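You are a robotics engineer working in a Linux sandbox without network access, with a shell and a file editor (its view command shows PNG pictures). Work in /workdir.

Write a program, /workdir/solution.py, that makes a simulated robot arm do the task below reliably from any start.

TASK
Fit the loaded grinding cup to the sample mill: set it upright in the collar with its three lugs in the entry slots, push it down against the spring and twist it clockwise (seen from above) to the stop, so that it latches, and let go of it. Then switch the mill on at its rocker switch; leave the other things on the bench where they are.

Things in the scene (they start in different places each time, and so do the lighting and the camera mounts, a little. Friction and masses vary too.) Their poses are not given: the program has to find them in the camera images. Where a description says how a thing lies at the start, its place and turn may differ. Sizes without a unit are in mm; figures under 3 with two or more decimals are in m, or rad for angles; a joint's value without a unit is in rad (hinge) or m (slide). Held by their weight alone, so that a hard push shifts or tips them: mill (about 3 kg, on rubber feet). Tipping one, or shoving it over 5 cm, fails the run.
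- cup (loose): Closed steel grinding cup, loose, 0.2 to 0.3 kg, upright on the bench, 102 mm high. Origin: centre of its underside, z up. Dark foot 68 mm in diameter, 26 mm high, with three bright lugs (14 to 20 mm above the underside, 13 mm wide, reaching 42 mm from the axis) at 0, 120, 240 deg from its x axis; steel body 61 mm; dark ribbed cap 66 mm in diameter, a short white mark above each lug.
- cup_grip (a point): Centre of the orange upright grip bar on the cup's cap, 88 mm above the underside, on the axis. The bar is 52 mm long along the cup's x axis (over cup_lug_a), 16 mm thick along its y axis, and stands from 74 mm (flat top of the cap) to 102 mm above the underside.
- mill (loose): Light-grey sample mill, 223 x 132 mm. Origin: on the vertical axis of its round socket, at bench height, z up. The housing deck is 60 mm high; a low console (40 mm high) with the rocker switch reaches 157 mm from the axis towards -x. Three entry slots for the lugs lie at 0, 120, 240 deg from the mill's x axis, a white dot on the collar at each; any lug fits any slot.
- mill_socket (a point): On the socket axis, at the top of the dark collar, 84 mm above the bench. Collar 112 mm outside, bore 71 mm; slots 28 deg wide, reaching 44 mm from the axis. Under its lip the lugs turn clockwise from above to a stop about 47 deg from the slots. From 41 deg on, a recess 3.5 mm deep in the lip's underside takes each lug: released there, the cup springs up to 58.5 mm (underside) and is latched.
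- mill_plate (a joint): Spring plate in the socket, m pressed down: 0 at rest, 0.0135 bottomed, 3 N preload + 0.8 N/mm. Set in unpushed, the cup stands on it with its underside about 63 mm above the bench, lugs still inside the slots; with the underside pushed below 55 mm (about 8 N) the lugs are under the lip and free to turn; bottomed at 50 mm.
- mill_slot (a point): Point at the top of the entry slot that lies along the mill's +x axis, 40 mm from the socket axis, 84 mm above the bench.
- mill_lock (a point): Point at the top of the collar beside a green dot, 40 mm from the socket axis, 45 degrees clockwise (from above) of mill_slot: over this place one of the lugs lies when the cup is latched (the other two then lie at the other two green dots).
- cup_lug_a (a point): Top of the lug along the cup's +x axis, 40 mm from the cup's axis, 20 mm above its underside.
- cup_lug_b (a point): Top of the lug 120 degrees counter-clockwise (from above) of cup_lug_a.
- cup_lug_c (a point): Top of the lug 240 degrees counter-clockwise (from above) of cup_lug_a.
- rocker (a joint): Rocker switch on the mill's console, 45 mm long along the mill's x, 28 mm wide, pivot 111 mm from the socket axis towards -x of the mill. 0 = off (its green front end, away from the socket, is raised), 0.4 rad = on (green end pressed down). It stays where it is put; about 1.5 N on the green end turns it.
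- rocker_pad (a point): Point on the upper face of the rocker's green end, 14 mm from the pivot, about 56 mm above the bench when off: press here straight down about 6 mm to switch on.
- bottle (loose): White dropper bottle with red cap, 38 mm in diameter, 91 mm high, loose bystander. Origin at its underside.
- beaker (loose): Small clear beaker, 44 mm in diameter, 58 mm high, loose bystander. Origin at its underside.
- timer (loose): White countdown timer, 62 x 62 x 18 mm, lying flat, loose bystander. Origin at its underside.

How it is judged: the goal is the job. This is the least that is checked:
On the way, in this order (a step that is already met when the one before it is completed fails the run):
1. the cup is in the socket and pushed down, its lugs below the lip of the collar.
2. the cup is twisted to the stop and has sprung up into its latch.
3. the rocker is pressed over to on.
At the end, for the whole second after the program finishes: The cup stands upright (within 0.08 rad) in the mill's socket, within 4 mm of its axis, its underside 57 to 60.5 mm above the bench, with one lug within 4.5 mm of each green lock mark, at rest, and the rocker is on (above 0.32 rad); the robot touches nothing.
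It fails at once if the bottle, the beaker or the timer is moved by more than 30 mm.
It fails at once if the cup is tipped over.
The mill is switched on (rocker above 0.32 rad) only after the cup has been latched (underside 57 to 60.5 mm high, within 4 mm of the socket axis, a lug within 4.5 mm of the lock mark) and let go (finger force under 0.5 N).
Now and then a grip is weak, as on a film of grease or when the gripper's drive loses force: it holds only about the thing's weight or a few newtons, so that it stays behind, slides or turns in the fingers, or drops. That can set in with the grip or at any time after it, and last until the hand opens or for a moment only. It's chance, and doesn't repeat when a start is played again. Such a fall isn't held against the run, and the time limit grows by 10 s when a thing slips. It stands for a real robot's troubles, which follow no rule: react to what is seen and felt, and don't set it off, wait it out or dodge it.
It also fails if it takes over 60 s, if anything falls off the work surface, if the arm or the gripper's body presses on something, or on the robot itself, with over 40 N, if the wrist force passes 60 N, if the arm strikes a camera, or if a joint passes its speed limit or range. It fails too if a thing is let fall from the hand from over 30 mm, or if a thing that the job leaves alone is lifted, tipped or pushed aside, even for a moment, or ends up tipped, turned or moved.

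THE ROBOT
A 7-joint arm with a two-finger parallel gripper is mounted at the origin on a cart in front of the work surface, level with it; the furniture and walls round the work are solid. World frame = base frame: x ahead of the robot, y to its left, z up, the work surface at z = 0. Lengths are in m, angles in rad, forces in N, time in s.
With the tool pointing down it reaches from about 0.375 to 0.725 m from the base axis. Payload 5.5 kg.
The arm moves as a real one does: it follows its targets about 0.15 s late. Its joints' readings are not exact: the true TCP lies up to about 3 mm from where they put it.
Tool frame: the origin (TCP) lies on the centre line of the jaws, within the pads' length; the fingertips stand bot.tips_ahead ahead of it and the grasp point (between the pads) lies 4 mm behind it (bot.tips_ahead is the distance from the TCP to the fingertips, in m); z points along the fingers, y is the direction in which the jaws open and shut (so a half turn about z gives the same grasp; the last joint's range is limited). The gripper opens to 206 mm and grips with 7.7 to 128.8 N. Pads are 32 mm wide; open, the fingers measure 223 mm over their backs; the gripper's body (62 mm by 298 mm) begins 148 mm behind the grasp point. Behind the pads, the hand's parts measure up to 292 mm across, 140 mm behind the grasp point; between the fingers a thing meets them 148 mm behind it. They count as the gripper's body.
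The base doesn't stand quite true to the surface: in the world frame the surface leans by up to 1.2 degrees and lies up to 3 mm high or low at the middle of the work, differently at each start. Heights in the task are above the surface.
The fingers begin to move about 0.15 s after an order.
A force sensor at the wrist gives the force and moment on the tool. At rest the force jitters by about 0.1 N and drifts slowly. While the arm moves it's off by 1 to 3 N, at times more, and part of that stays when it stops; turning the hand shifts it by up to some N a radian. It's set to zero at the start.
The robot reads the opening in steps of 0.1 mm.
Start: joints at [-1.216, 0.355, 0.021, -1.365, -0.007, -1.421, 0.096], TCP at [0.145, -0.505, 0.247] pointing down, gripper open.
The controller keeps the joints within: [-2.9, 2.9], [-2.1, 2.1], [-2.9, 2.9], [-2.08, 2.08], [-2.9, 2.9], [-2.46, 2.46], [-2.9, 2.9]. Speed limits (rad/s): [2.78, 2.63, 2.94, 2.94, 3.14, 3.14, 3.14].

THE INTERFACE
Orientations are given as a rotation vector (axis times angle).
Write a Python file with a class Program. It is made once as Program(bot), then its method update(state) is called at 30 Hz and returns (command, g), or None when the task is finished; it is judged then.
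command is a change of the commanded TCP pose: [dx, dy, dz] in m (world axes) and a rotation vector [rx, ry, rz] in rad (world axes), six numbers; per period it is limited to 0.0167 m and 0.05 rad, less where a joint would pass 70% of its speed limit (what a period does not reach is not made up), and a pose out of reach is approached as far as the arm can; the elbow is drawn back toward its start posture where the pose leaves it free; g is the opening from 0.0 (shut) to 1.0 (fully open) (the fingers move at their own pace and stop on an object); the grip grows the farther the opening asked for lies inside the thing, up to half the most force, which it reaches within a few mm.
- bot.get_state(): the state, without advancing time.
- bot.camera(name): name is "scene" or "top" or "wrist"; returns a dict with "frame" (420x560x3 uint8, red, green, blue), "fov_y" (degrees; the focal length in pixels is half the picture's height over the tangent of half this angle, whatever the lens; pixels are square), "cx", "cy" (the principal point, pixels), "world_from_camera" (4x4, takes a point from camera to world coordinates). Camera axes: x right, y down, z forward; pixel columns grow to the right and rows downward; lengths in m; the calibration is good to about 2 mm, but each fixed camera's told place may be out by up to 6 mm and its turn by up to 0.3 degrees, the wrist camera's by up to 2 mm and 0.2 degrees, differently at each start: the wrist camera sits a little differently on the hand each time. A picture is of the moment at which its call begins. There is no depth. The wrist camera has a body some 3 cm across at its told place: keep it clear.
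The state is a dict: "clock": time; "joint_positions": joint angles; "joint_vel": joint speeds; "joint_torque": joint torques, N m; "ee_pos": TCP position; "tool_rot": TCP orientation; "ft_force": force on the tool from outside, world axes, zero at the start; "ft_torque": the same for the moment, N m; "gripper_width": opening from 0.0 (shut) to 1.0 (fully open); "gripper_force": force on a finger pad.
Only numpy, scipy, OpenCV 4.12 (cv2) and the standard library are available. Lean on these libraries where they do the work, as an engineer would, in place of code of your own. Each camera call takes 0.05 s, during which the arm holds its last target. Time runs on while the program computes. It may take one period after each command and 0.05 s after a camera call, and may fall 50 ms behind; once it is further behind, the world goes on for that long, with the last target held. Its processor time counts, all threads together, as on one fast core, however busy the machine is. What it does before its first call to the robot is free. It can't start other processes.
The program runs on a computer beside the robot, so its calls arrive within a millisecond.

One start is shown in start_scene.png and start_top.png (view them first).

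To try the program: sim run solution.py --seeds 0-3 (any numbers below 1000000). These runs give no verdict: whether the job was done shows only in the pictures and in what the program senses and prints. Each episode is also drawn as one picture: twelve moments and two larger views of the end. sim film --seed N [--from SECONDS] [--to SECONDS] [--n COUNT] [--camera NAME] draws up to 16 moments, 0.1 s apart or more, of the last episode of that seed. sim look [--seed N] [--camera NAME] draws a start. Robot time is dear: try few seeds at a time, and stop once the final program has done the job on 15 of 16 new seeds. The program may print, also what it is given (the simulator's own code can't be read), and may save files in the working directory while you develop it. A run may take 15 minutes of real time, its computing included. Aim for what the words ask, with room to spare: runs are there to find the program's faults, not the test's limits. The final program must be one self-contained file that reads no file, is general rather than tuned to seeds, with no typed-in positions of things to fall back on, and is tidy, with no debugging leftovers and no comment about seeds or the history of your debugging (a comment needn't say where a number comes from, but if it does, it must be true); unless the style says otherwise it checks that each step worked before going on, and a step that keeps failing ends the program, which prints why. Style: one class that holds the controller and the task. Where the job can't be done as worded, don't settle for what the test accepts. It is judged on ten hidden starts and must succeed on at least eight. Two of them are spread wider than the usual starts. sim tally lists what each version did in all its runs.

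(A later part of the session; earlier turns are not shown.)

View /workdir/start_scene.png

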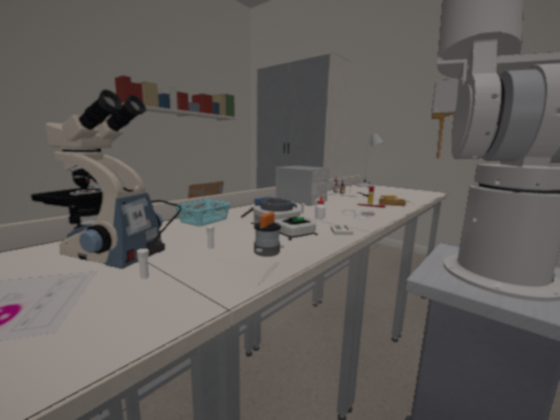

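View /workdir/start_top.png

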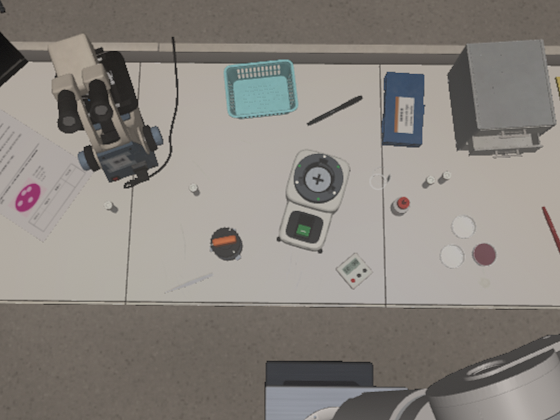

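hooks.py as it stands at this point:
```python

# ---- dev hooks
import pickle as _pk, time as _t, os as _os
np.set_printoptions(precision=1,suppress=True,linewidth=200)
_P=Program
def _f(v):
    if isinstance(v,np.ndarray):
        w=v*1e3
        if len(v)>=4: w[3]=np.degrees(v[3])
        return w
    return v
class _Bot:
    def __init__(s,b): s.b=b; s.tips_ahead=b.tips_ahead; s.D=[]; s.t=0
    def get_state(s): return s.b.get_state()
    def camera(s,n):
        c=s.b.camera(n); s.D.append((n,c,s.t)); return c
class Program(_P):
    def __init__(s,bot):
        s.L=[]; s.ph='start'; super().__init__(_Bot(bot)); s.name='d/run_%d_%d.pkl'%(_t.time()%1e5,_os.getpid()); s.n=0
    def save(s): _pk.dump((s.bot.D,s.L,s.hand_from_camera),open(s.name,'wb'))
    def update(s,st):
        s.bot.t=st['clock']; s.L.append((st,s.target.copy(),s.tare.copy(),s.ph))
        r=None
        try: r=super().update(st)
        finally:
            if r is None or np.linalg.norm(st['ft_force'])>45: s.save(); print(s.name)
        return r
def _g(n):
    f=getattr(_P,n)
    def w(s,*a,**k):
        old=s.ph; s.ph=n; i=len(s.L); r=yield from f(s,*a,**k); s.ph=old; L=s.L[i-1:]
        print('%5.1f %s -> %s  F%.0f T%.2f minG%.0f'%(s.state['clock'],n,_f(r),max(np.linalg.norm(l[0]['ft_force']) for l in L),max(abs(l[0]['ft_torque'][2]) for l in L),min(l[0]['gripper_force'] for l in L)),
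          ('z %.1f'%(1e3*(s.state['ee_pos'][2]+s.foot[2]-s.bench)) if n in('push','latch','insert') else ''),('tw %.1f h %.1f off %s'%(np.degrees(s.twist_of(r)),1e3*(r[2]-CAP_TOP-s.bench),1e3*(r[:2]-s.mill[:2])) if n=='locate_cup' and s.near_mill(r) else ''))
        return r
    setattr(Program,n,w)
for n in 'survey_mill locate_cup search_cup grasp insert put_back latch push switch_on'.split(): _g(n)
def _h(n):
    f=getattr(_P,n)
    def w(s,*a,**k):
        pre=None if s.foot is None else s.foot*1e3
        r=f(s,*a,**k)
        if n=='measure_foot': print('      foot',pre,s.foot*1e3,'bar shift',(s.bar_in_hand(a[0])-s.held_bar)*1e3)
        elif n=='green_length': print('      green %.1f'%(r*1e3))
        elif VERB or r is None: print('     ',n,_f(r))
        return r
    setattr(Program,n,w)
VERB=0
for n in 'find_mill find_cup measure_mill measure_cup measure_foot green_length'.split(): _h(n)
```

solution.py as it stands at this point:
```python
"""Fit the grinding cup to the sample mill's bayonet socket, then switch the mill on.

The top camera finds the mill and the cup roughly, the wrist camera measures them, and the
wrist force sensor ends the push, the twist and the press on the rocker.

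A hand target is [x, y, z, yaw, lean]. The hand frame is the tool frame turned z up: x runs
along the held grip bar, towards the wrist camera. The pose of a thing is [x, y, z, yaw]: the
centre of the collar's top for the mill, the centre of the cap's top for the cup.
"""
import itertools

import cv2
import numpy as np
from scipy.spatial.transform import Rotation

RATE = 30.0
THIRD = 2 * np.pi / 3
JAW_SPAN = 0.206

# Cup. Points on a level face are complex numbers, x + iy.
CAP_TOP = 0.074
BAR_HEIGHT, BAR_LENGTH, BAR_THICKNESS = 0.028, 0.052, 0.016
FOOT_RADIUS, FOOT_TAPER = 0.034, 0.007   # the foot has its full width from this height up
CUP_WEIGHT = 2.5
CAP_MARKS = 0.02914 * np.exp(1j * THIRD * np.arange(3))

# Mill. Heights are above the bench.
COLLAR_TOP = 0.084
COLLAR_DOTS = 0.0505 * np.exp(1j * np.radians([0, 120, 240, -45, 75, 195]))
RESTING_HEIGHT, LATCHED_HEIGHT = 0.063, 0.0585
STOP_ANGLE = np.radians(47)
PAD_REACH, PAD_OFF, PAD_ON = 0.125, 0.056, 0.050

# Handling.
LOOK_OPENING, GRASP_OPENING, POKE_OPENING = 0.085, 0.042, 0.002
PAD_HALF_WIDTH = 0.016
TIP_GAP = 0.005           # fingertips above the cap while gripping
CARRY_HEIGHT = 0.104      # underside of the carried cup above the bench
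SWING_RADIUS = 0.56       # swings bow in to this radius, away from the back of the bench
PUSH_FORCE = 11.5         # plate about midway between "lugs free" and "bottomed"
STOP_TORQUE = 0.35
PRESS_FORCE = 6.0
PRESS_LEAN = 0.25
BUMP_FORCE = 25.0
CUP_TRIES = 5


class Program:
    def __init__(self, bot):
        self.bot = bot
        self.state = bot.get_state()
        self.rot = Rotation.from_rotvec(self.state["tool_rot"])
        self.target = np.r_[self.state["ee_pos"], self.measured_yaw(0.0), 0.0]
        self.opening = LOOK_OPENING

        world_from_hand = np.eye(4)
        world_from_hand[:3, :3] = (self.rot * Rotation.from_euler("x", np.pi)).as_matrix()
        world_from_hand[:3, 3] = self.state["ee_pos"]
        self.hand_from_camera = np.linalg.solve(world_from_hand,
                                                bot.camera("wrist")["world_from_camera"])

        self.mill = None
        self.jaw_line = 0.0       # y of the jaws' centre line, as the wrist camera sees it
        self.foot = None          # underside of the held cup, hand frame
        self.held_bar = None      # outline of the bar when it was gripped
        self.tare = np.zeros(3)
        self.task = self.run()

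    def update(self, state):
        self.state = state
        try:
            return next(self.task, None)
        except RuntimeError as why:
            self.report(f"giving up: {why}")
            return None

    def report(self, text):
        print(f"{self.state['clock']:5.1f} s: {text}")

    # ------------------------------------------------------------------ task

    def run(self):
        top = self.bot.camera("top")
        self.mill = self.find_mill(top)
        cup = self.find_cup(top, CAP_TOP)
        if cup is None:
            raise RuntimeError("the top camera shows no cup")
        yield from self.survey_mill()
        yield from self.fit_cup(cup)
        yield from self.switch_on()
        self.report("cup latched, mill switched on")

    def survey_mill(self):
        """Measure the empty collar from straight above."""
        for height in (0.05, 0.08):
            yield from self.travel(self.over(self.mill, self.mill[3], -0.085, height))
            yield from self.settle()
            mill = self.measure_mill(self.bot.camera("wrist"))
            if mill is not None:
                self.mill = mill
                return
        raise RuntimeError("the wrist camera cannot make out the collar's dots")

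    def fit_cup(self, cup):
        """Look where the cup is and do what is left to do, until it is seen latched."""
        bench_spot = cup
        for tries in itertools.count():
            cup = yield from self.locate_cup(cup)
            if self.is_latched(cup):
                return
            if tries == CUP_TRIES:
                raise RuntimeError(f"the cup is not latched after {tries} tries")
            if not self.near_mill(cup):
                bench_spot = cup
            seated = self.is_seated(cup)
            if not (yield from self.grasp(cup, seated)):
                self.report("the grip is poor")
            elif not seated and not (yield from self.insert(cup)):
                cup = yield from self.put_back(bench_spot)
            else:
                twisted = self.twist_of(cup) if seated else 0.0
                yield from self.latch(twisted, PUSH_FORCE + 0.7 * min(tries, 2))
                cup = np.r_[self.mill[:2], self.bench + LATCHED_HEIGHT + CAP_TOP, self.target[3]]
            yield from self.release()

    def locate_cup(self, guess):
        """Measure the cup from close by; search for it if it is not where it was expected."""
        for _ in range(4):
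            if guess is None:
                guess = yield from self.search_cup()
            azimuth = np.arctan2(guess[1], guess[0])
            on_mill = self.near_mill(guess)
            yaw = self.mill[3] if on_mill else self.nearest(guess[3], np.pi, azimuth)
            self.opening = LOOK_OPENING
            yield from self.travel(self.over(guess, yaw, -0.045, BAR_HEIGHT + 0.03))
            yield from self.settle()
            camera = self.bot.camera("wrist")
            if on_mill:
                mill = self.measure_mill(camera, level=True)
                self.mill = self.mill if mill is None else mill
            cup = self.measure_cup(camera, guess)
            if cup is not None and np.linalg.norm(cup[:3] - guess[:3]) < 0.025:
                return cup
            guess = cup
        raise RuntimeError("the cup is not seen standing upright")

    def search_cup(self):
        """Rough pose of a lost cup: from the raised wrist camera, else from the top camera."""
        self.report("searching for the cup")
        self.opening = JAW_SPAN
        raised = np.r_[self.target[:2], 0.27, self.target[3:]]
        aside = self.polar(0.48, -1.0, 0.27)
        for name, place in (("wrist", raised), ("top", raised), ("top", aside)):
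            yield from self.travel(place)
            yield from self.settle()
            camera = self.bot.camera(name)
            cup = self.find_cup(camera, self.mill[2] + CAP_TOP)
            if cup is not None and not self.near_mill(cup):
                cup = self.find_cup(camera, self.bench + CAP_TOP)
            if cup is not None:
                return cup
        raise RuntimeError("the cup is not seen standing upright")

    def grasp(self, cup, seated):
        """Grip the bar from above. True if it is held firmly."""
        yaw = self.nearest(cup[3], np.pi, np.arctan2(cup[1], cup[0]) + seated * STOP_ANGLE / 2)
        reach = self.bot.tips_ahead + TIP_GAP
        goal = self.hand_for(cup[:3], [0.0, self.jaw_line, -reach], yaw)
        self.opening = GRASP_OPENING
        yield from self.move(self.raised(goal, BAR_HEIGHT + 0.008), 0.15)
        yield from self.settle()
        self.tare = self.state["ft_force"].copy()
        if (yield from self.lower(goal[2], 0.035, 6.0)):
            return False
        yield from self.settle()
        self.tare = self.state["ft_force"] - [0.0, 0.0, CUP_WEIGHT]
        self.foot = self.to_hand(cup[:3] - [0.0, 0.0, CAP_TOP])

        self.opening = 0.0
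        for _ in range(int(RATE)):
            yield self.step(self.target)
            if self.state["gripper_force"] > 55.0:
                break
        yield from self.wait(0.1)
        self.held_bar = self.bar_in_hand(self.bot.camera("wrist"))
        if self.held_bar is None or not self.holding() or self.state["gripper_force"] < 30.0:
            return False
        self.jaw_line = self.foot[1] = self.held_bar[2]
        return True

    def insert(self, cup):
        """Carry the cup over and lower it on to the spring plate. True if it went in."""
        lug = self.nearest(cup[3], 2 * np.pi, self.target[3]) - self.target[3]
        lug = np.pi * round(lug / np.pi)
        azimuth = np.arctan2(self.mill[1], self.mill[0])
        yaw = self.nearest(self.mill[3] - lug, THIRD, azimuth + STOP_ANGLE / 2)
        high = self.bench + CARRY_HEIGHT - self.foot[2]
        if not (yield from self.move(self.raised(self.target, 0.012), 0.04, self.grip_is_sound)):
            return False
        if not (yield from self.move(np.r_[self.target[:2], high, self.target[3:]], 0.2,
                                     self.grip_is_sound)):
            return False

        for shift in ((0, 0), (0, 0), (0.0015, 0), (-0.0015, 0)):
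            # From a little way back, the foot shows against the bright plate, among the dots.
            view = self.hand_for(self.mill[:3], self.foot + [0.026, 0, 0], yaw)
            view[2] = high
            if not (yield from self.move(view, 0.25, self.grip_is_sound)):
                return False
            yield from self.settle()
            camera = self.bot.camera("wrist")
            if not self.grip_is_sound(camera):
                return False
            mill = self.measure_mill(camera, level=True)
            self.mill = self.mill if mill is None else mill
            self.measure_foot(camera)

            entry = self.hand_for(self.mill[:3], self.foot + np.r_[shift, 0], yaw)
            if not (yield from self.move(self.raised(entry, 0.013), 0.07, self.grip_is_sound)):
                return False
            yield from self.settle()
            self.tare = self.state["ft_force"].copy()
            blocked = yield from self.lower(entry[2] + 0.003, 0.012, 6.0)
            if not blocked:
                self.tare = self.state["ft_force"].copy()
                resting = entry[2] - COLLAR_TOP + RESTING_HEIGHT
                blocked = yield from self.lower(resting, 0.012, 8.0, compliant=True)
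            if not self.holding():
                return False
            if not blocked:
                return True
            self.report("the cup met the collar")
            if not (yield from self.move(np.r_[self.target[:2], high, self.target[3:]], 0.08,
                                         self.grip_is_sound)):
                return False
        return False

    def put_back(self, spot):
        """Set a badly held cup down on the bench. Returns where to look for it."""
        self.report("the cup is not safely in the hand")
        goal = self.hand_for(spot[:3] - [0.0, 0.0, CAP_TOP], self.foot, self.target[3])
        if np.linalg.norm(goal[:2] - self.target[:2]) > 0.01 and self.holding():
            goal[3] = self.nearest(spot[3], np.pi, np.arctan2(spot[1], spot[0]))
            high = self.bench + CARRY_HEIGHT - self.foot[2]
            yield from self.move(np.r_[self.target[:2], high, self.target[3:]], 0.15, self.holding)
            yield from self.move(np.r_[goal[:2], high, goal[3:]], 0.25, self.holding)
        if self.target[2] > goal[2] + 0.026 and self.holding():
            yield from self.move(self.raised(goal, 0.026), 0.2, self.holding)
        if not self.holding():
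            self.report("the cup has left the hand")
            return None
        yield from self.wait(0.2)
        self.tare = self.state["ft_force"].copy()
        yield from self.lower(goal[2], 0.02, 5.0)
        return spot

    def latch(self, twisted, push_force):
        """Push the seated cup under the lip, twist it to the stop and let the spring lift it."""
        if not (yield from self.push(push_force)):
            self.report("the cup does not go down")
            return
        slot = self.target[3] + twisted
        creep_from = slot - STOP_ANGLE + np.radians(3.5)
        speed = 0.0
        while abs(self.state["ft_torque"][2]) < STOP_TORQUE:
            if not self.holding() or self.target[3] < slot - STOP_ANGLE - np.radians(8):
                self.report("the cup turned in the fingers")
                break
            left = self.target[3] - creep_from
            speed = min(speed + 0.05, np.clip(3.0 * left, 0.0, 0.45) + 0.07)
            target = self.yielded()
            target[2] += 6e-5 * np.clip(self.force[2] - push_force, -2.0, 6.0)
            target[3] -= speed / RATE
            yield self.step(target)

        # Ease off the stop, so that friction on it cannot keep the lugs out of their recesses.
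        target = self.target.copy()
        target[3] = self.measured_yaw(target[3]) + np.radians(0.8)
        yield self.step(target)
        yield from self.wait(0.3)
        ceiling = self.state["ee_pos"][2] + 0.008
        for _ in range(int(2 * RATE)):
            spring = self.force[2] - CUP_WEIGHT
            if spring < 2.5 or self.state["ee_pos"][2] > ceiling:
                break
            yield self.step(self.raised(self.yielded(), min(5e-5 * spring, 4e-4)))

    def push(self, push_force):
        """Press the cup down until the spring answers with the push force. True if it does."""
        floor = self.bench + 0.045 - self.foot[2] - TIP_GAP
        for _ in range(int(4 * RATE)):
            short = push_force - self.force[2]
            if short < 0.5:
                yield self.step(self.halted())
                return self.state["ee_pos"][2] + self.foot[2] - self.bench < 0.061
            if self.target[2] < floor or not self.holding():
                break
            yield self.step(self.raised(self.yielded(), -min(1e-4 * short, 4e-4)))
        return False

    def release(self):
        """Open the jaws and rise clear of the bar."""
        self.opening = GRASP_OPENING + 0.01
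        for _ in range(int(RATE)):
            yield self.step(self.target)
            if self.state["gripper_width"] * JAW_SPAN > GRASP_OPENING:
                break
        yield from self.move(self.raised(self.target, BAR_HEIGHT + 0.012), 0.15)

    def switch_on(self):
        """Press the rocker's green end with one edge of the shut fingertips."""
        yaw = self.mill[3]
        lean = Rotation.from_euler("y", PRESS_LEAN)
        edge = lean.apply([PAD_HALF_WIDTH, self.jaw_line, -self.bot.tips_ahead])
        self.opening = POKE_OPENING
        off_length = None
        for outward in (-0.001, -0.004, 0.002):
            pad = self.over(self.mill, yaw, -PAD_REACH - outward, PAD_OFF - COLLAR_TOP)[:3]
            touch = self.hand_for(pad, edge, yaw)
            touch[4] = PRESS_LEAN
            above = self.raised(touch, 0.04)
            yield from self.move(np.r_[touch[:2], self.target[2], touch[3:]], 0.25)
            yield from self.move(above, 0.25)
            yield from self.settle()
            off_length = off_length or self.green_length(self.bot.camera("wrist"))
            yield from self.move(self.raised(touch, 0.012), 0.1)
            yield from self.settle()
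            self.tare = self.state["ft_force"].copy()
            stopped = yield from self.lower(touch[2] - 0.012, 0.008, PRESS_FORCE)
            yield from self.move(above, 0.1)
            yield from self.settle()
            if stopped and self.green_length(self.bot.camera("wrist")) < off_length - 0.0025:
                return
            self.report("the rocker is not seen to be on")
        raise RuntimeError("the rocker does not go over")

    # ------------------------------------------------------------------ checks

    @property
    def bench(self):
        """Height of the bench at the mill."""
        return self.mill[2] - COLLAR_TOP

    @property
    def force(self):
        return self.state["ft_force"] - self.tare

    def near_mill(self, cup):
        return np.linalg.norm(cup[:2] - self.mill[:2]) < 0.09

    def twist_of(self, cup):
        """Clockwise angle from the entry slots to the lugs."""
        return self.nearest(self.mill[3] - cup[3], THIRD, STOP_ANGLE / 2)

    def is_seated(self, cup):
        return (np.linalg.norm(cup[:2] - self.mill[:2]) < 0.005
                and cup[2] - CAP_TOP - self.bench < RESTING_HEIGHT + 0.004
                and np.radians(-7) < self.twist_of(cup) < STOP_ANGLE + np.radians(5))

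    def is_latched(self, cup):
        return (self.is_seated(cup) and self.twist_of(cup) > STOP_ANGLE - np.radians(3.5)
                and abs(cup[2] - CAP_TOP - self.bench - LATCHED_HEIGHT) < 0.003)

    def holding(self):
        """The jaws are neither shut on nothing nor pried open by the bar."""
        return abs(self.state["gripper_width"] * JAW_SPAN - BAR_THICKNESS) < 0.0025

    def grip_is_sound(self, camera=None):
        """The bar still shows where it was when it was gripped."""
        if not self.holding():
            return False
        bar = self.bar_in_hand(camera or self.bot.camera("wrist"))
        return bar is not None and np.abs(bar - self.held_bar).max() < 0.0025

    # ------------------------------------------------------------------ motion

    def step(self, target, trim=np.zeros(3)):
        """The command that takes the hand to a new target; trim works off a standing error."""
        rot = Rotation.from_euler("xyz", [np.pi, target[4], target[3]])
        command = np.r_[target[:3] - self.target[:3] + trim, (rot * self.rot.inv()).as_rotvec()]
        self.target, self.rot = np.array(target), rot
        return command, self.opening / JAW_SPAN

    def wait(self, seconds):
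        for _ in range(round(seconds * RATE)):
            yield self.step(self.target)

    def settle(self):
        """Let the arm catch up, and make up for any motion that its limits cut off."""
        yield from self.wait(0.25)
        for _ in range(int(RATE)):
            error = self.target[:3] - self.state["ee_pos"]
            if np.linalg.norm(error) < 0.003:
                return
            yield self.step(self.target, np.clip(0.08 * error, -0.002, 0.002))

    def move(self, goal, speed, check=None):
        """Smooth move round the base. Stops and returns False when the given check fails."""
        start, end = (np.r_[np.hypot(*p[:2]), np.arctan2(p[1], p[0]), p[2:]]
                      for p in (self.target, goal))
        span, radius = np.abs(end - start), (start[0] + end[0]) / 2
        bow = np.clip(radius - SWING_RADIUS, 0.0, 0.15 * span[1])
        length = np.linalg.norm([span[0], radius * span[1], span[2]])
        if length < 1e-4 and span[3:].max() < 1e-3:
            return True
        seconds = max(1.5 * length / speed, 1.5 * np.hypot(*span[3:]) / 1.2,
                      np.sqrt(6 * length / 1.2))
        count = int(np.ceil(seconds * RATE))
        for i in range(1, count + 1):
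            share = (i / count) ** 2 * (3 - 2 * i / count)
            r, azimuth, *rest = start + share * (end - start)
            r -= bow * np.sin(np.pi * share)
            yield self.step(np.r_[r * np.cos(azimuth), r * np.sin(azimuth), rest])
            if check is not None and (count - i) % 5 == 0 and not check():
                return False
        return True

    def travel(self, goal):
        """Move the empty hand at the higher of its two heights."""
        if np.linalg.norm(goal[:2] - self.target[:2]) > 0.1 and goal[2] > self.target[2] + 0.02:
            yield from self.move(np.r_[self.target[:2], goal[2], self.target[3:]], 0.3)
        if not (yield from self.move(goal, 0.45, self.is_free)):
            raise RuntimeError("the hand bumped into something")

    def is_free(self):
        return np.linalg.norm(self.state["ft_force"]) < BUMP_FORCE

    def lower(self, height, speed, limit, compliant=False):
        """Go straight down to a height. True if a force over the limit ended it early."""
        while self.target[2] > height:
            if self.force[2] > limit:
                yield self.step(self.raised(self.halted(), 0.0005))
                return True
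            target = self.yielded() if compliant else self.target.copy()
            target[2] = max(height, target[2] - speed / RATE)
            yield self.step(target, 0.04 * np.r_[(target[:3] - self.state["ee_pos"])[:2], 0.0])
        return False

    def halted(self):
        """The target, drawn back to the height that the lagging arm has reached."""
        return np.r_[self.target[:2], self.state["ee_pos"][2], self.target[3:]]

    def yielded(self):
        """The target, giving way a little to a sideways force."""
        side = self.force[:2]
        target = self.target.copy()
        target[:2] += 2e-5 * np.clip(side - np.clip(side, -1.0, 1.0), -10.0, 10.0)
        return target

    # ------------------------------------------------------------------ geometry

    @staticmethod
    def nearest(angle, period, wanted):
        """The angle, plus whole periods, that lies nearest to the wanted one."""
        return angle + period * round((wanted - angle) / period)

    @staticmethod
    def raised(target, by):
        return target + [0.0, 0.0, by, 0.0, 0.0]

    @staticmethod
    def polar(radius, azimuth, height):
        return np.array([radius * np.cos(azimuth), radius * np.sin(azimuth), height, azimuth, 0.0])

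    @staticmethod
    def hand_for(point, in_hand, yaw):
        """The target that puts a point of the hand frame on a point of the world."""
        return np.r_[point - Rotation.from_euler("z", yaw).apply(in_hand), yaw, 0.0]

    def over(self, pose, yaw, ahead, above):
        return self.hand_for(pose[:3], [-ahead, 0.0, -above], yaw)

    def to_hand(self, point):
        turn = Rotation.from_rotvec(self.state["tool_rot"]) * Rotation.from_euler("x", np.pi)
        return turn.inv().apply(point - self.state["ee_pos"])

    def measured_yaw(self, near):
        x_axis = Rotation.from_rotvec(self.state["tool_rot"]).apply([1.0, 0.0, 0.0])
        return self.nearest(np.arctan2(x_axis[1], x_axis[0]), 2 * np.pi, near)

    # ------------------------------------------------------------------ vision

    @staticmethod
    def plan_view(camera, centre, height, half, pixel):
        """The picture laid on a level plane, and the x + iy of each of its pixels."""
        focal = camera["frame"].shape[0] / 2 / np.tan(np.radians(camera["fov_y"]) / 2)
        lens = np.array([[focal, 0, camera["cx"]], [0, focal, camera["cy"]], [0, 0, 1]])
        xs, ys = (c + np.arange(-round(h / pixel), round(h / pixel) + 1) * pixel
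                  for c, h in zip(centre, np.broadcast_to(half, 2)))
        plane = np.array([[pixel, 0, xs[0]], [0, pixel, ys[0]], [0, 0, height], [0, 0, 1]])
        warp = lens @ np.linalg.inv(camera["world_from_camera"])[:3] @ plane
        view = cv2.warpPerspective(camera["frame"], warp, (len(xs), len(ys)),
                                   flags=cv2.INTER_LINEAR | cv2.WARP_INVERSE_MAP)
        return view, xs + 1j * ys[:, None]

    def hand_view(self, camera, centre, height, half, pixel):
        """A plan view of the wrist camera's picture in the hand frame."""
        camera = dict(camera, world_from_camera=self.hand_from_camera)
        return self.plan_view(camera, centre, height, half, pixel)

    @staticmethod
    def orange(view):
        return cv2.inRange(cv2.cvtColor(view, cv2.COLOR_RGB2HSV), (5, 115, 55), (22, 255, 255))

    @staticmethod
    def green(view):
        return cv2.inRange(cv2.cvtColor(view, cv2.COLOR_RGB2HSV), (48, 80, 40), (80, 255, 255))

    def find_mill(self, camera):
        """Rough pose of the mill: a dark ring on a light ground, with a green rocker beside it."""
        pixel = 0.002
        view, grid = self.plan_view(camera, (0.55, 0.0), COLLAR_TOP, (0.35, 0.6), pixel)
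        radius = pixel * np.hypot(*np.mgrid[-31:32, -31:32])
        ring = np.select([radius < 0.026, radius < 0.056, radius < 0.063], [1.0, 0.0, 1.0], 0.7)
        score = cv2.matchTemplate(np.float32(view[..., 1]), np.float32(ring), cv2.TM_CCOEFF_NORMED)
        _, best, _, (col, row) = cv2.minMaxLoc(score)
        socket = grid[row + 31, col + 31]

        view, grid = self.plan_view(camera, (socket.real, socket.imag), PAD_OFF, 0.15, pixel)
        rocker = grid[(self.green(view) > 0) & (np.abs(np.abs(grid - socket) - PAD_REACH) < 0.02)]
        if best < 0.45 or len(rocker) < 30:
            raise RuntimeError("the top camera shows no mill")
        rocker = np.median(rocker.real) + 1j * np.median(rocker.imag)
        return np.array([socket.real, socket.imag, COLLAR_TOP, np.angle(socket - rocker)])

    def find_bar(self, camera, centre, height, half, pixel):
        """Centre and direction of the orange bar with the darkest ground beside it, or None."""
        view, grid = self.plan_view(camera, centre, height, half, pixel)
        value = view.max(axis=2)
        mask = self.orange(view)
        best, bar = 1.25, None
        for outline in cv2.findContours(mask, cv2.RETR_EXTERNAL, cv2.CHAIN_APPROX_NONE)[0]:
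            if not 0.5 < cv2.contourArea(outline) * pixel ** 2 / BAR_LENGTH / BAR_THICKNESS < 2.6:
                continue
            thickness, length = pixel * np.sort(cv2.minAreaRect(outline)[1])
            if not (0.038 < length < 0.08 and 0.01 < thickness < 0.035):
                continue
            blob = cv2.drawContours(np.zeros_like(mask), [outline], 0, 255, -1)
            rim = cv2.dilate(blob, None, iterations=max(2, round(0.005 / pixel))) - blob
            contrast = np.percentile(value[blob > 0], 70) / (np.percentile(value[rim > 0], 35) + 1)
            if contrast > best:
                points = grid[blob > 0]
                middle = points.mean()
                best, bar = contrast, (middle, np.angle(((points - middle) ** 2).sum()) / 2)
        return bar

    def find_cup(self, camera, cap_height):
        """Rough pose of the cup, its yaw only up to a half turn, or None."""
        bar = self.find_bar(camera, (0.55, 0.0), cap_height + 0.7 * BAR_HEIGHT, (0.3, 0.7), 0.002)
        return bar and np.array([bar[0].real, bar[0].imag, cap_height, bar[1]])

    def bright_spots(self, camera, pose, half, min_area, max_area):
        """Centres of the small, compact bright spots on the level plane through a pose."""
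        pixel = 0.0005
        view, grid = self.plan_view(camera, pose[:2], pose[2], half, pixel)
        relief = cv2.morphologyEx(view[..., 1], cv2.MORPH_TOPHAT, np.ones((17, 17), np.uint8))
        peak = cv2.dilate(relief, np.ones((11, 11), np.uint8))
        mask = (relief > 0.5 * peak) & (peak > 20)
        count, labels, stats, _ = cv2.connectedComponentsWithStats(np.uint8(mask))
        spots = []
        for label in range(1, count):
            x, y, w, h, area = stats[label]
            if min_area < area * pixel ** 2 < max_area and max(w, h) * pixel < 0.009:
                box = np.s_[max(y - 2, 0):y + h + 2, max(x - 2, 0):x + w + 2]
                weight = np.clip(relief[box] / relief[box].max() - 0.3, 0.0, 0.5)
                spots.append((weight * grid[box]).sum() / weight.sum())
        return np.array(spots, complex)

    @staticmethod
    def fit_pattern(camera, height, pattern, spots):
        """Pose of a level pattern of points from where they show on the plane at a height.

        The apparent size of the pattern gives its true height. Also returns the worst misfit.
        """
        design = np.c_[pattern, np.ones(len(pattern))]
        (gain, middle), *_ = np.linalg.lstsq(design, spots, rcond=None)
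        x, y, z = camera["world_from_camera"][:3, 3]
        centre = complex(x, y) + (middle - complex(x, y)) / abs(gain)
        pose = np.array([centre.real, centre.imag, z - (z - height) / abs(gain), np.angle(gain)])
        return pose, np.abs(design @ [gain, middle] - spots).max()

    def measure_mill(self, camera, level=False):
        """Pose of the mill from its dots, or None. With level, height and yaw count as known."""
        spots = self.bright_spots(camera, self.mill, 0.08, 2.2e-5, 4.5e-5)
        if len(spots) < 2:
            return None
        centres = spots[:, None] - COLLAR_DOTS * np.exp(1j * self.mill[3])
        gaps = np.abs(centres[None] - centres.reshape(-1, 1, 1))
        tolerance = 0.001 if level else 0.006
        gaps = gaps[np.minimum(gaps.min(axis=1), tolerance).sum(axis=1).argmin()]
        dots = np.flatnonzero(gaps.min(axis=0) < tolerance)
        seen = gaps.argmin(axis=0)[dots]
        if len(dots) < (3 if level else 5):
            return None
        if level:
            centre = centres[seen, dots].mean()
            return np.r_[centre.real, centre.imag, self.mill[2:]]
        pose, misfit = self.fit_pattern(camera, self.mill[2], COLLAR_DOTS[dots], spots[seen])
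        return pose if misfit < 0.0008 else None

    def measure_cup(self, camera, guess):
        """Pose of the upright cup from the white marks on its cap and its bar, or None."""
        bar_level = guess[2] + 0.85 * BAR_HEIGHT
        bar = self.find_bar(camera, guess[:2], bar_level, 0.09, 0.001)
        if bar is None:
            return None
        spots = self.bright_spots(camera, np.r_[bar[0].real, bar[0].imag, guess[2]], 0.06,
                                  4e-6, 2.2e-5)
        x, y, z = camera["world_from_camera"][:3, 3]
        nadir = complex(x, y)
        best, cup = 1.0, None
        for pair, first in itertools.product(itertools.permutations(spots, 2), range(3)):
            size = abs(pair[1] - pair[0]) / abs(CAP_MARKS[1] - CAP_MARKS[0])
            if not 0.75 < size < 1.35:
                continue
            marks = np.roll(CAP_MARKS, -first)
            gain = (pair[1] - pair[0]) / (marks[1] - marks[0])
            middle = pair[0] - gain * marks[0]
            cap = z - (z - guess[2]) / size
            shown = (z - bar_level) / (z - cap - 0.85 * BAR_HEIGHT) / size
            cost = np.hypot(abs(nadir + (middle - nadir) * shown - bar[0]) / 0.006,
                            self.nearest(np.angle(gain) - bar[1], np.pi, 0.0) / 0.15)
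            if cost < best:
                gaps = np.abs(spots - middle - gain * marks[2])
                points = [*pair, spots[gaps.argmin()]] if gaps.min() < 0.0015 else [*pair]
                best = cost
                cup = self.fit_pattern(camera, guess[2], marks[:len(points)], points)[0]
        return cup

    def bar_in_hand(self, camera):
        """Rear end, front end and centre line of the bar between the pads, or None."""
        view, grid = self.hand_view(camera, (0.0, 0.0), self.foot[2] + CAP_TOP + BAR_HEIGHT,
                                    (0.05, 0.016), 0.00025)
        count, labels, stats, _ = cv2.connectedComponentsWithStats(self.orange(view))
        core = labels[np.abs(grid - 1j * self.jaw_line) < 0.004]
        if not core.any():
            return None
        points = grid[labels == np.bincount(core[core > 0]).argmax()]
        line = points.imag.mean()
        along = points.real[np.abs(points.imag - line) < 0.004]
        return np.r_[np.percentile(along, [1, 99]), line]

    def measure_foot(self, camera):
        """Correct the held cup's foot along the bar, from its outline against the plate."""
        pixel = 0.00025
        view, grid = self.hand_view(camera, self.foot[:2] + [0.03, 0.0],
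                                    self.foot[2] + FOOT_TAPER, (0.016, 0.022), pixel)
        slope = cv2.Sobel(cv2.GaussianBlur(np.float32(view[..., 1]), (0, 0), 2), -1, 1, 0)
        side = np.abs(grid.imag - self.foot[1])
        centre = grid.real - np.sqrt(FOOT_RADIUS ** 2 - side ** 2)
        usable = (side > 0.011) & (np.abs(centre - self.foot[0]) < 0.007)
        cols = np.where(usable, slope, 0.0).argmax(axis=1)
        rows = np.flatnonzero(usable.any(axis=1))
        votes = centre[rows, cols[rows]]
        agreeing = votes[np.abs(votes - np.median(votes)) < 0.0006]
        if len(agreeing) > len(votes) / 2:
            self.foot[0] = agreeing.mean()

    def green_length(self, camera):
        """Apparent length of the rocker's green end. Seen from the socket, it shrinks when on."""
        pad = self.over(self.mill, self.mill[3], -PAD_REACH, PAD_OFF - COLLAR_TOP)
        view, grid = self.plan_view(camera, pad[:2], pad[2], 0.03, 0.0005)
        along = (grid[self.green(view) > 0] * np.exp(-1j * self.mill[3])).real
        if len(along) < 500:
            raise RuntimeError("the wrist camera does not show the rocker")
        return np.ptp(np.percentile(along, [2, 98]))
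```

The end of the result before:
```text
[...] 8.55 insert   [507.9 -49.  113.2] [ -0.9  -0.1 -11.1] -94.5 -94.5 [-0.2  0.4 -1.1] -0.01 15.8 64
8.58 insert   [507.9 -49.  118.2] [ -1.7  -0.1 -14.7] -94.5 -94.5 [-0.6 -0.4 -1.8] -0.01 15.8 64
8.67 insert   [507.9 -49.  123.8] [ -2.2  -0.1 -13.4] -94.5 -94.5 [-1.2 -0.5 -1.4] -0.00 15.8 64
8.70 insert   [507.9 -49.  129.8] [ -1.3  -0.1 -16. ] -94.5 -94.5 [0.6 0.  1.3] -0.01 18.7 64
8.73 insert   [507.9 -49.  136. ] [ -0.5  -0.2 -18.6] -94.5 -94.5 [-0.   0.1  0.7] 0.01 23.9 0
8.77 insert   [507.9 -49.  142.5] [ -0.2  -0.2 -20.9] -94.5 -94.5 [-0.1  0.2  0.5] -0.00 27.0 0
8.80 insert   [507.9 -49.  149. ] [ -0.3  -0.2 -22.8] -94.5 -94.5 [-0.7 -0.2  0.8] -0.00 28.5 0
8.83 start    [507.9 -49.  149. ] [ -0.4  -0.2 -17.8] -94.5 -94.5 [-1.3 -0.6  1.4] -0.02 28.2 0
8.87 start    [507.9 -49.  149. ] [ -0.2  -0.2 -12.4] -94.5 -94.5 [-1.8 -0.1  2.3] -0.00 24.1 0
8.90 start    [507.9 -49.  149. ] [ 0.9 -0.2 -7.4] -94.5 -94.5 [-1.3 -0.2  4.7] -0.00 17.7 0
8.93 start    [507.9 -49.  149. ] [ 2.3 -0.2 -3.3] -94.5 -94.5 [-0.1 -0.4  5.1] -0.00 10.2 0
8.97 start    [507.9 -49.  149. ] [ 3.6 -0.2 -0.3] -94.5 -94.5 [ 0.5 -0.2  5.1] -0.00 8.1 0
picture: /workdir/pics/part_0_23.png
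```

```bash
cd /workdir; cat > off3.py <<'E'
import pickle,glob,numpy as np,cv2
import solution as S
P=S.Program.__new__(S.Program); tiles=[]
for f in sorted(glob.glob('d/run_*')):
    D,L,H=pickle.load(open(f,'rb')); P.hand_from_camera=H; T=np.array([l[0]['clock'] for l in L]); o=[]
    for n,c,t in D:
        l=L[np.abs(T-t).argmin()]
        if n=='wrist' and l[3]=='insert' and l[0]['gripper_force']>50:
            v,g=P.hand_view(c,(0,0),.015,(.05,.016),.00025); h=cv2.cvtColor(v,cv2.COLOR_RGB2HSV)
            o.append(np.r_[h[58:74,305:315].mean((0,1)),h[58:74,150:250].mean((0,1))])
    tiles.append(v); o=np.array(o); print(f,'front HSV',o.min(0)[:3].round(),o.max(0)[:3].round(),'top',o.min(0)[3:].round(),o.max(0)[3:].round())
tiles+=[v*0]*(-len(tiles)%3)
cv2.imwrite('m.png',np.vstack([np.hstack(tiles[k:k+3]) for k in range(0,len(tiles),3)])[...,::-1])
E
python3 off3.py
```

View /workdir/m.png

```text
d/run_15755_1436.pkl front HSV [ 10. 183. 113.] [ 10. 192. 134.] top [ 10. 197. 156.] [ 10. 200. 177.]
d/run_15757_1435.pkl front HSV [  9. 166. 107.] [  9. 175. 114.] top [ 15. 171. 164.] [ 15. 172. 174.]
d/run_15757_1439.pkl front HSV [ 11. 208. 119.] [ 11. 210. 122.] top [ 11. 205. 148.] [ 11. 207. 161.]
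d/run_15884_1546.pkl front HSV [ 10. 211.  91.] [ 11. 215. 105.] top [ 12. 190. 167.] [ 13. 195. 180.]
d/run_15884_1548.pkl front HSV [ 11. 210.  97.] [ 11. 212. 106.] top [ 11. 206. 149.] [ 11. 207. 159.]
d/run_15884_1549.pkl front HSV [ 11. 207.  84.] [ 11. 214.  95.] top [ 11. 191. 166.] [ 11. 193. 186.]
d/run_15884_1550.pkl front HSV [ 10. 180. 111.] [ 10. 188. 119.] top [ 11. 185. 166.] [ 12. 187. 176.]
d/run_15928_1579.pkl front HSV [  9. 147.  72.] [ 10. 164.  80.] top [ 11. 177. 146.] [ 11. 186. 162.]
d/run_15929_1582.pkl front HSV [ 10. 212.  93.] [ 11. 215. 106.] top [ 11. 202. 158.] [ 11. 204. 174.]
d/run_16060_1736.pkl front HSV [ 10. 166.  66.] [ 11. 181.  78.] top [ 11. 191. 137.] [ 11. 194. 160.]
d/run_16127_1757.pkl front HSV [ 11. 209.  82.] [ 11. 215. 101.] top [ 13. 195. 169.] [ 13. 199. 192.]
d/run_16188_1777.pkl front HSV [ 11. 210. 100.] [ 11. 213. 108.] top [ 14. 188. 167.] [ 14. 191. 177.]
d/run_16267_1801.pkl front HSV [ 10. 203. 131.] [ 11. 210. 156.] top [ 11. 202. 146.] [ 11. 204. 158.]
```

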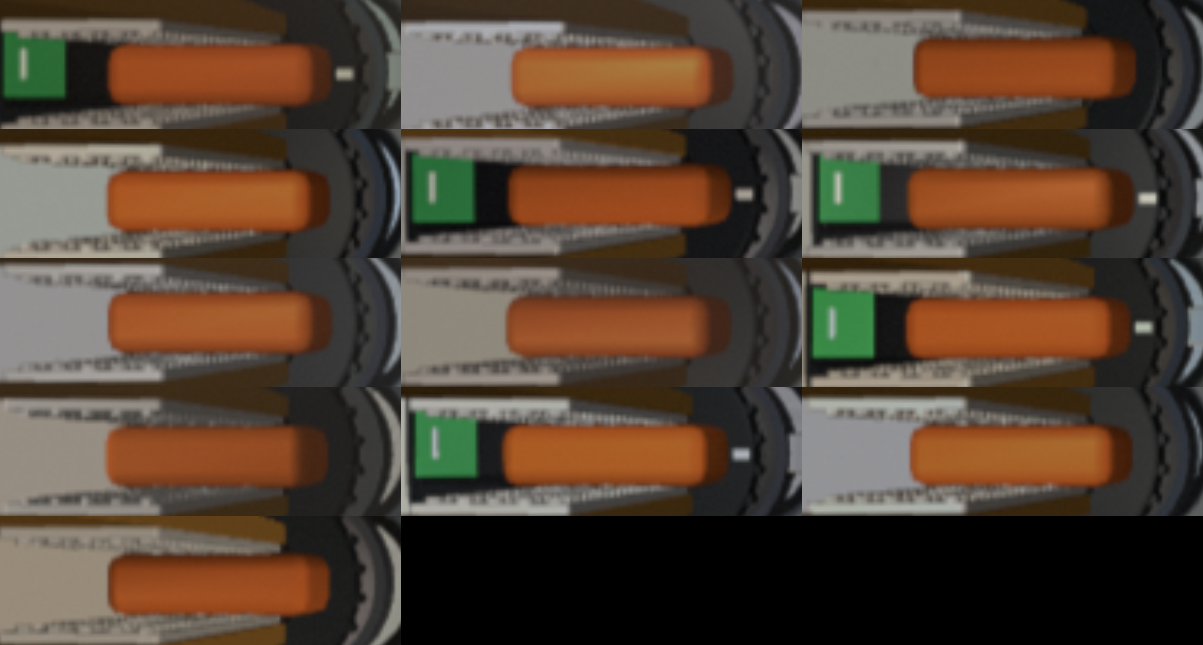

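```bash
cd /workdir; python3 - <<'E'
s=open('solution.py').read()
def rep(a,b):
    global s
    assert s.count(a)==1,a
    s=s.replace(a,b)
def between(a,b,new):
    global s
    i=s.index(a); j=s.index(b,i); s=s[:i]+new+s[j:]
rep("(5, 115, 55)","(5, 110, 40)")
rep("BUMP_FORCE = 25.0","BUMP_FORCE = 25.0\nFIRM_GRIP = 30.0")
rep("""        self.held_bar = None      # outline of the bar when it was gripped
""","""        self.held_bar = None      # outline of the held bar that goes with self.foot
        self.slipped = False      # the cup has moved in the fingers since it was gripped
        self.tracked_at = 0.0
""")
between("            if not (yield from self.grasp(cup, seated)):","    def locate_cup",'''            if not (yield from self.grasp(cup, seated)):
                self.report("the grip is poor")
            elif seated or ((yield from self.lift()) and (yield from self.insert(cup))):
                twisted = self.twist_of(cup) if seated else 0.0
                yield from self.latch(twisted, PUSH_FORCE + 0.7 * min(tries, 2))
                cup = np.r_[self.mill[:2], self.bench + LATCHED_HEIGHT + CAP_TOP, self.target[3]]
            else:
                cup = yield from self.put_back(bench_spot)
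            yield from self.release()

''')
rep("""            azimuth = np.arctan2(guess[1], guess[0])
            on_mill = self.near_mill(guess)
            yaw = self.mill[3] if on_mill else self.nearest(guess[3], np.pi, azimuth)
""","""            on_mill = self.near_mill(guess)
            yaw = self.mill[3] if on_mill else self.yaw_along_bar(guess)
""")
between("    def grasp(","    def latch(",'''    def grasp(self, cup, seated):
        """Grip the bar from above. True if it is held firmly."""
        yaw = self.yaw_along_bar(cup, spare=STOP_ANGLE / 2 if seated else 0.0)
        reach = self.bot.tips_ahead + TIP_GAP
        goal = self.hand_for(cup[:3], [0.0, self.jaw_line, -reach], yaw)
        self.opening = GRASP_OPENING
        yield from self.move(self.raised(goal, BAR_HEIGHT + 0.006), 0.15)
        yield from self.settle()
        self.tare = self.state["ft_force"].copy()
        for height, speed in ((goal[2] + 0.004, 0.04), (goal[2], 0.012)):
            if (yield from self.lower(height, speed, 6.0)):
                return False
        yield from self.settle()
        self.tare = self.state["ft_force"] - [0.0, 0.0, CUP_WEIGHT]
        self.foot = self.to_hand(cup[:3] - [0.0, 0.0, CAP_TOP])

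        self.opening = 0.0
        for _ in range(int(RATE)):
            yield self.step(self.target)
            if self.firm():
                break
        yield from self.wait(0.1)
        self.held_bar = self.bar_in_hand(self.bot.camera("wrist"))
        self.slipped = False
        if self.held_bar is None or not self.firm():
            return False
        self.jaw_line = self.foot[1] = self.held_bar[2]
        return True

    def lift(self):
        """Raise the cup, gently at first. True if it came along."""
        return ((yield from self.move(self.raised(self.target, 0.012), 0.04, self.grip_is_sound))
                and (yield from self.move(self.carried(self.target), 0.2, self.grip_is_sound)))

    def insert(self, cup):
        """Carry the cup over and lower it on to the spring plate. True if it went in."""
        lug = np.pi * round((cup[3] - self.target[3]) / np.pi)
        azimuth = np.arctan2(self.mill[1], self.mill[0])
        yaw = self.nearest(self.mill[3] - lug, THIRD, azimuth + STOP_ANGLE / 2)
        for shift in (0.0, 0.002, -0.002):
            # From a little way back, the foot shows against the bright plate, among the dots.
            view = self.hand_for(self.mill[:3], self.foot + [0.026, 0.0, 0.0], yaw)
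            if not (yield from self.move(self.carried(view), 0.25, self.may_carry_on)):
                return False
            yield from self.move(self.carried(view), 0.1)
            yield from self.settle()
            camera = self.bot.camera("wrist")
            self.track_cup(camera)
            self.measure_foot(camera)
            self.refresh_mill(camera)

            entry = self.hand_for(self.mill[:3], self.foot + [shift, 0.0, 0.0], yaw)
            if not (yield from self.move(self.raised(entry, 0.013), 0.07, self.may_carry_on)):
                return False
            yield from self.settle()
            self.tare = self.state["ft_force"].copy()
            blocked = yield from self.lower(entry[2] + 0.003, 0.012, 6.0)
            self.track_cup(self.bot.camera("wrist"))
            if not blocked:
                if self.firm() and not self.slipped:
                    self.tare = self.state["ft_force"].copy()
                resting = self.bench + RESTING_HEIGHT - self.foot[2]
                blocked = yield from self.lower(resting, 0.012, 8.0, compliant=True)
                self.track_cup(self.bot.camera("wrist"))
            if not blocked or not self.firm() or self.foot_height() < RESTING_HEIGHT + 0.002:
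                return True
            self.report("the cup met the collar")
            if not (yield from self.move(self.carried(self.target), 0.08, self.may_carry_on)):
                return False
        return False

    def put_back(self, spot):
        """Set a badly held cup down on the bench. Returns where to look for it."""
        self.report("setting the cup down to grip it again")
        place = spot[:3] - [0.0, 0.0, CAP_TOP]
        goal = self.hand_for(place, self.foot, self.target[3])
        if np.linalg.norm(goal[:2] - self.target[:2]) > 0.015:
            goal = self.hand_for(place, self.foot, self.yaw_along_bar(spot))
            for via in (self.target, goal):
                yield from self.move(self.carried(via), 0.25, self.holding)
        self.track_cup(self.bot.camera("wrist"))
        touchdown = place[2] - self.foot[2]
        if self.target[2] > touchdown + 0.01:
            yield from self.move(self.at_height(self.target, touchdown + 0.008), 0.15, self.holding)
        if not self.holding():
            self.report("the cup has left the hand")
            return None
        yield from self.wait(0.25)
        self.tare = self.state["ft_force"].copy()
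        lowest = spot[2] + self.bot.tips_ahead + TIP_GAP
        yield from self.lower(max(touchdown - 0.004, lowest), 0.01, 4.0)
        return spot

''')
rep("""        if not (yield from self.push(push_force)):
""","""        if not self.firm():
            self.report("the grip is too weak to twist the cup")
            return
        if not (yield from self.push(push_force)):
""")
between("        ceiling = self.state","    def push(",'''        risen = self.state["ee_pos"][2] + 0.0045
        for _ in range(int(2 * RATE)):
            if self.force[2] < 6.0 or self.state["ee_pos"][2] > risen:
                break
            yield self.step(self.raised(self.yielded(), 0.007 / RATE))
        yield self.step(self.halted())

''')
rep("floor = self.bench + 0.045 - self.foot[2] - TIP_GAP","floor = self.bench + 0.045 + CAP_TOP + self.bot.tips_ahead")
rep("""return self.state["ee_pos"][2] + self.foot[2] - self.bench < 0.061""","return self.foot_height() < 0.061")
rep("""                mill = self.measure_mill(camera, level=True)
                self.mill = self.mill if mill is None else mill
            cup =""","""                self.refresh_mill(camera)
            cup =""")
between("    def is_seated","    def is_latched",'''    def foot_height(self):
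        return self.state["ee_pos"][2] + self.foot[2] - self.bench

    def is_seated(self, cup):
        """The lugs are in the slots or under the lip, not on top of it."""
        twist = np.degrees(self.twist_of(cup))
        highest = RESTING_HEIGHT + (0.007 if twist < 5 else 0.002)
        return (np.linalg.norm(cup[:2] - self.mill[:2]) < 0.005 and -6 < twist < 52
                and cup[2] - CAP_TOP - self.bench < highest)

''')
between("    def grip_is_sound","    # ------------------------------------------------------------------ motion",'''    def firm(self):
        return self.holding() and self.state["gripper_force"] > FIRM_GRIP

    def grip_is_sound(self):
        """The grip feels firm and, by a glance five times a second, the cup stays put in it."""
        if self.state["clock"] > self.tracked_at + 0.2:
            self.track_cup(self.bot.camera("wrist"))
        return self.firm() and not self.slipped and self.is_free()

    def may_carry_on(self):
        """Over the mill, the socket is the nearest safe place even for a badly held cup."""
        return self.grip_is_sound() or (self.near_mill(self.target) and self.holding()
                                        and self.is_free())

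    def is_free(self):
        return np.linalg.norm(self.state["ft_force"]) < BUMP_FORCE

''')
rep("""    def is_free(self):
        return np.linalg.norm(self.state["ft_force"]) < BUMP_FORCE

    def lower""","    def lower")
rep("""            if check is not None and (count - i) % 5 == 0 and not check():
                return False
""","")
rep("""        for i in range(1, count + 1):
""","""        for i in range(1, count + 1):
            if check is not None and not check():
                return False
""")
rep("yield from self.move(np.r_[self.target[:2], goal[2], self.target[3:]], 0.3)","yield from self.move(self.at_height(self.target, goal[2]), 0.3)")
rep("""np.r_[self.target[:2], self.state["ee_pos"][2], self.target[3:]]""","""self.at_height(self.target, self.state["ee_pos"][2])""")
rep("raised = np.r_[self.target[:2], 0.27, self.target[3:]]","raised = self.at_height(self.target, 0.27)")
rep("np.r_[touch[:2], self.target[2], touch[3:]]","self.at_height(touch, self.target[2])")
rep("""    @staticmethod
    def polar""","""    @staticmethod
    def at_height(target, height):
        return np.r_[target[:2], height, target[3:]]

    def carried(self, target):
        return self.at_height(target, self.bench + CARRY_HEIGHT - self.foot[2])

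    def yaw_along_bar(self, cup, spare=0.0):
        \"\"\"Of the two ways to straddle the bar, the nearer one that the last joint can spare.\"\"\"
        middle = np.arctan2(cup[1], cup[0]) + spare
        return self.nearest(cup[3], np.pi, np.clip(self.target[3], middle - 0.4, middle + 0.4))

    @staticmethod
    def polar""")
rep("""    def measure_cup(self""","""    def refresh_mill(self, camera):
        \"\"\"Place the mill anew from the dots that the cup leaves in view, if enough show.\"\"\"
        mill = self.measure_mill(camera, level=True)
        if mill is not None:
            self.mill = mill

    def measure_cup(self""")
rep("""self.foot[2] + CAP_TOP + BAR_HEIGHT,
                                    (0.05, 0.016), 0.00025)
        count, labels, stats, _ = cv2.connectedComponentsWithStats(self.orange(view))""","""self.held_bar_top, (0.05, 0.016), 0.00025)
        labels = cv2.connectedComponents(self.orange(view))[1]""")
rep("""        self.mill = None
""","""        self.held_bar_top = BAR_HEIGHT - TIP_GAP - bot.tips_ahead

        self.mill = None
""")
rep("""bot.camera("wrist")["world_from_camera"])

""","""bot.camera("wrist")["world_from_camera"])
""")
rep("""    def measure_foot(self""","""    def track_cup(self, camera):
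        \"\"\"Follow the held cup's slide in the fingers, from the shift of the bar's two ends.\"\"\"
        self.tracked_at = self.state["clock"]
        bar = self.bar_in_hand(camera)
        if bar is None:
            self.slipped = True
        elif np.abs(bar - self.held_bar).max() > 0.0015:
            x, _, z = self.hand_from_camera[:3, 3]
            depth = z - self.foot[2] - CAP_TOP - np.array([BAR_HEIGHT, 0.0])
            per_slide = np.c_[(z - self.held_bar_top) / depth, (x - bar[:2]) / depth]
            along, down = np.linalg.solve(per_slide, (bar - self.held_bar)[:2])
            self.foot[0] += along
            self.foot[2] = self.held_bar_top - BAR_HEIGHT - CAP_TOP + np.clip(
                self.foot[2] - down + CAP_TOP + BAR_HEIGHT - self.held_bar_top,
                TIP_GAP - BAR_HEIGHT, TIP_GAP)
            self.held_bar, self.slipped = bar, True

    def measure_foot(self""")
between("            self.foot[2] = self.held_bar_top - BAR","            self.held_bar, self.slipped = bar","""            highest = -self.bot.tips_ahead - CAP_TOP
            self.foot[2] = np.clip(self.foot[2] - down, highest - BAR_HEIGHT, highest)
""")
open('solution.py','w').write(s)
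h=open('hooks.py').read()
h=h.replace("grasp insert","grasp lift insert")
h+='''
def _tc(s,c):
    pre=s.foot.copy(); _P.track_cup(s,c)
    if abs(pre-s.foot).max()>0: print('%5.1f   slide'%s.state['clock'],s.foot*1e3,'G%.0f'%s.state['gripper_force'])
Program.track_cup=_tc
'''
open('hooks.py','w').write(h)
E
cat > off4.py <<'E'
import pickle,glob,numpy as np,cv2
import solution as S
np.set_printoptions(precision=1,suppress=True)
P=S.Program.__new__(S.Program); P.held_bar_top=.015; P.jaw_line=0
for f in sorted(glob.glob('d/run_*')):
    D,L,H=pickle.load(open(f,'rb')); P.hand_from_camera=H; T=np.array([l[0]['clock'] for l in L]); o=[]
    for n,c,t in D:
        l=L[np.abs(T-t).argmin()]
        if n=='wrist' and l[3] in('insert','lift') and l[0]['gripper_force']>50: o.append(P.bar_in_hand(c))
    print(f,np.median(o,0)*1e3,np.ptp(o,axis=0)*1e3,P.find_cup(D[1][1],.074)*1e3)
E
python3 off4.py
mk(){ (cat solution.py hooks.py; sed "s|(COND)|($2)|" inj.py; echo "DUR=$3"; echo "WIDTH=lambda s,st:$4") > $1; }
mk iD.py "s.ph=='insert' and s.near_mill(s.target) and np.linalg.norm(s.target[:2]-s.mill[:2])<.008 and h<.086" 99 "(.03 if st['clock']<s.t0+.2 else 0)"
mk iE.py "s.ph=='insert' and np.linalg.norm(s.target[:2]-s.mill[:2])<.03" 99 "(.03 if st['clock']<s.t0+.3 else 0)"
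sim run iD.py --seeds 23 | grep -v drawn;  sim run iE.py --seeds 24 | grep -v drawn
```

```text
d/run_15755_1436.pkl [-22.2  32.2   2.6] [1.  0.3 0.1] [ 409.3  450.9   74.  -236. ]
d/run_15757_1435.pkl [-21.8  32.    3.1] [0.2 0.3 0. ] [ 450.2 -113.1   74.   764.9]
d/run_15757_1439.pkl [-21.8  32.8   0.9] [0.3 0.3 0. ] [516.2 354.5  74.  410.5]
d/run_15884_1546.pkl [-23.   31.8   1.8] [0.3 0.  0.1] [ 582.8  -80.1   74.  -321.1]
d/run_15884_1548.pkl [-22.5  32.    0.6] [0.8 0.  0.1] [ 492.8 -178.    74.  -563.9]
d/run_15884_1549.pkl [-23.   32.2   1.3] [0.8 0.  0.1] [ 592.6  237.3   74.  -119.5]
d/run_15884_1550.pkl [-22.5  32.2  -0. ] [0.3 0.3 0.1] [514.  458.6  74.  -16.3]
d/run_15928_1579.pkl [-23.2  31.5   0.9] [0.  0.3 0.2] [572.8 -26.7  74.   54.1]
d/run_15929_1582.pkl [-23.2  31.5   1.4] [0.8 0.  0.1] [ 516.4 -159.2   74.  -659.5]
d/run_16060_1736.pkl [-23.   31.2   1.3] [4.  1.5 0.4] [ 521.9 -153.9   74.  1299.5]
d/run_16127_1757.pkl [-24.   31.2   1. ] [1.  0.5 0.1] [ 515.5  -44.    74.  1513.9]
d/run_16188_1777.pkl [-22.5  32.    0.9] [0.  0.3 0.1] [ 479.6  -30.9   74.  -722.9]
d/run_16267_1801.pkl [-21.8  33.    1.1] [8.7 4.7 0.1] [475.4 266.1  74.  966.4]
seed 23: ran (29.6 s)
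  peaks (forces smoothed over 0.04 s; joint_speed as a share of its limit): {'wrist_N': 13.17, 'joint_speed': 0.29}
  printed:
      3.2 survey_mill -> None  F3 T0.05 minG0  
      5.2 locate_cup -> [ 472.1  269.7   74.6 -123.8]  F3 T0.04 minG0  
      7.8 grasp -> True  F3 T0.03 minG0  
      9.4 lift -> True  F5 T0.04 minG64  
          foot [  2.5   1.1 -86.2] [ -0.4   1.1 -86.2] bar shift [0. 0. 0.]
    INJECT 13.7333
     14.8   slide [   0.7    1.1 -101.2] G64
     14.8 insert -> True  F7 T0.05 minG0 z 58.0 
     15.9 push -> True  F9 T0.03 minG64 z 55.3 
     20.6 latch -> None  F13 T0.38 minG64 z 59.0 
     22.1 locate_cup -> [634.8 110.3 135.9 177.7]  F3 T0.04 minG0  tw 46.8 h 58.7 off [-0.5  1. ]
          green 24.3
          green 20.5
     28.2 switch_on -> None  F14 T0.11 minG0  
     28.2 s: cup latched, mill switched on
    d/run_16563_1942.pkl
1 run
seed 24: ran (44.02 s)
  peaks (forces smoothed over 0.04 s; joint_speed as a share of its limit): {'wrist_N': 16.83, 'joint_speed': 0.42}
  printed:
      3.0 survey_mill -> None  F4 T0.03 minG0  
      4.6 locate_cup -> [495.5 377.6  75.    0.4]  F3 T0.03 minG0  
      7.3 grasp -> True  F6 T0.03 minG0  
      8.7 lift -> False  F5 T0.02 minG22  
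      8.7 s: setting the cup down to grip it again
     10.4 put_back -> [495.5 377.6  75.    0.4]  F23 T0.08 minG18  
     12.0 locate_cup -> [498.1 380.2  74.2   0.6]  F3 T0.02 minG0  
     14.6 grasp -> True  F8 T0.03 minG0  
     16.2 lift -> True  F6 T0.02 minG64  
    INJECT 18.45
     18.6 insert -> False  F4 T0.02 minG64 z 104.4 
     18.6 s: setting the cup down to grip it again
     18.6   slide [ -0.    2.8 -90.4] G64
     18.6 s: the cup has left the hand
     18.6 put_back -> None  F1 T0.00 minG64  
     19.4 s: searching for the cup
          find_cup None
          find_cup None
     22.8 search_cup -> [ 367.7 -437.6   72.9   37.4]  F3 T0.03 minG0  
          measure_cup None
     25.0 s: searching for the cup
          find_cup None
          find_cup None
     28.7 search_cup -> [ 366.5 -438.6   72.9   39.6]  F4 T0.03 minG0  
          measure_cup None
     30.8 s: searching for the cup
          find_cup None
          find_cup None
     34.5 search_cup -> [ 364.9 -439.7   72.9   34.7]  F3 T0.03 minG0  
          measure_cup None
     36.7 s: searching for the cup
          find_cup None
          find_cup None
     40.6 search_cup -> [ 364.1 -438.3   72.9   45.6]  F2 T0.03 minG0  
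          measure_cup None
     42.7 s: giving up: the cup is not seen standing upright
    d/run_16618_1962.pkl
1 run
```

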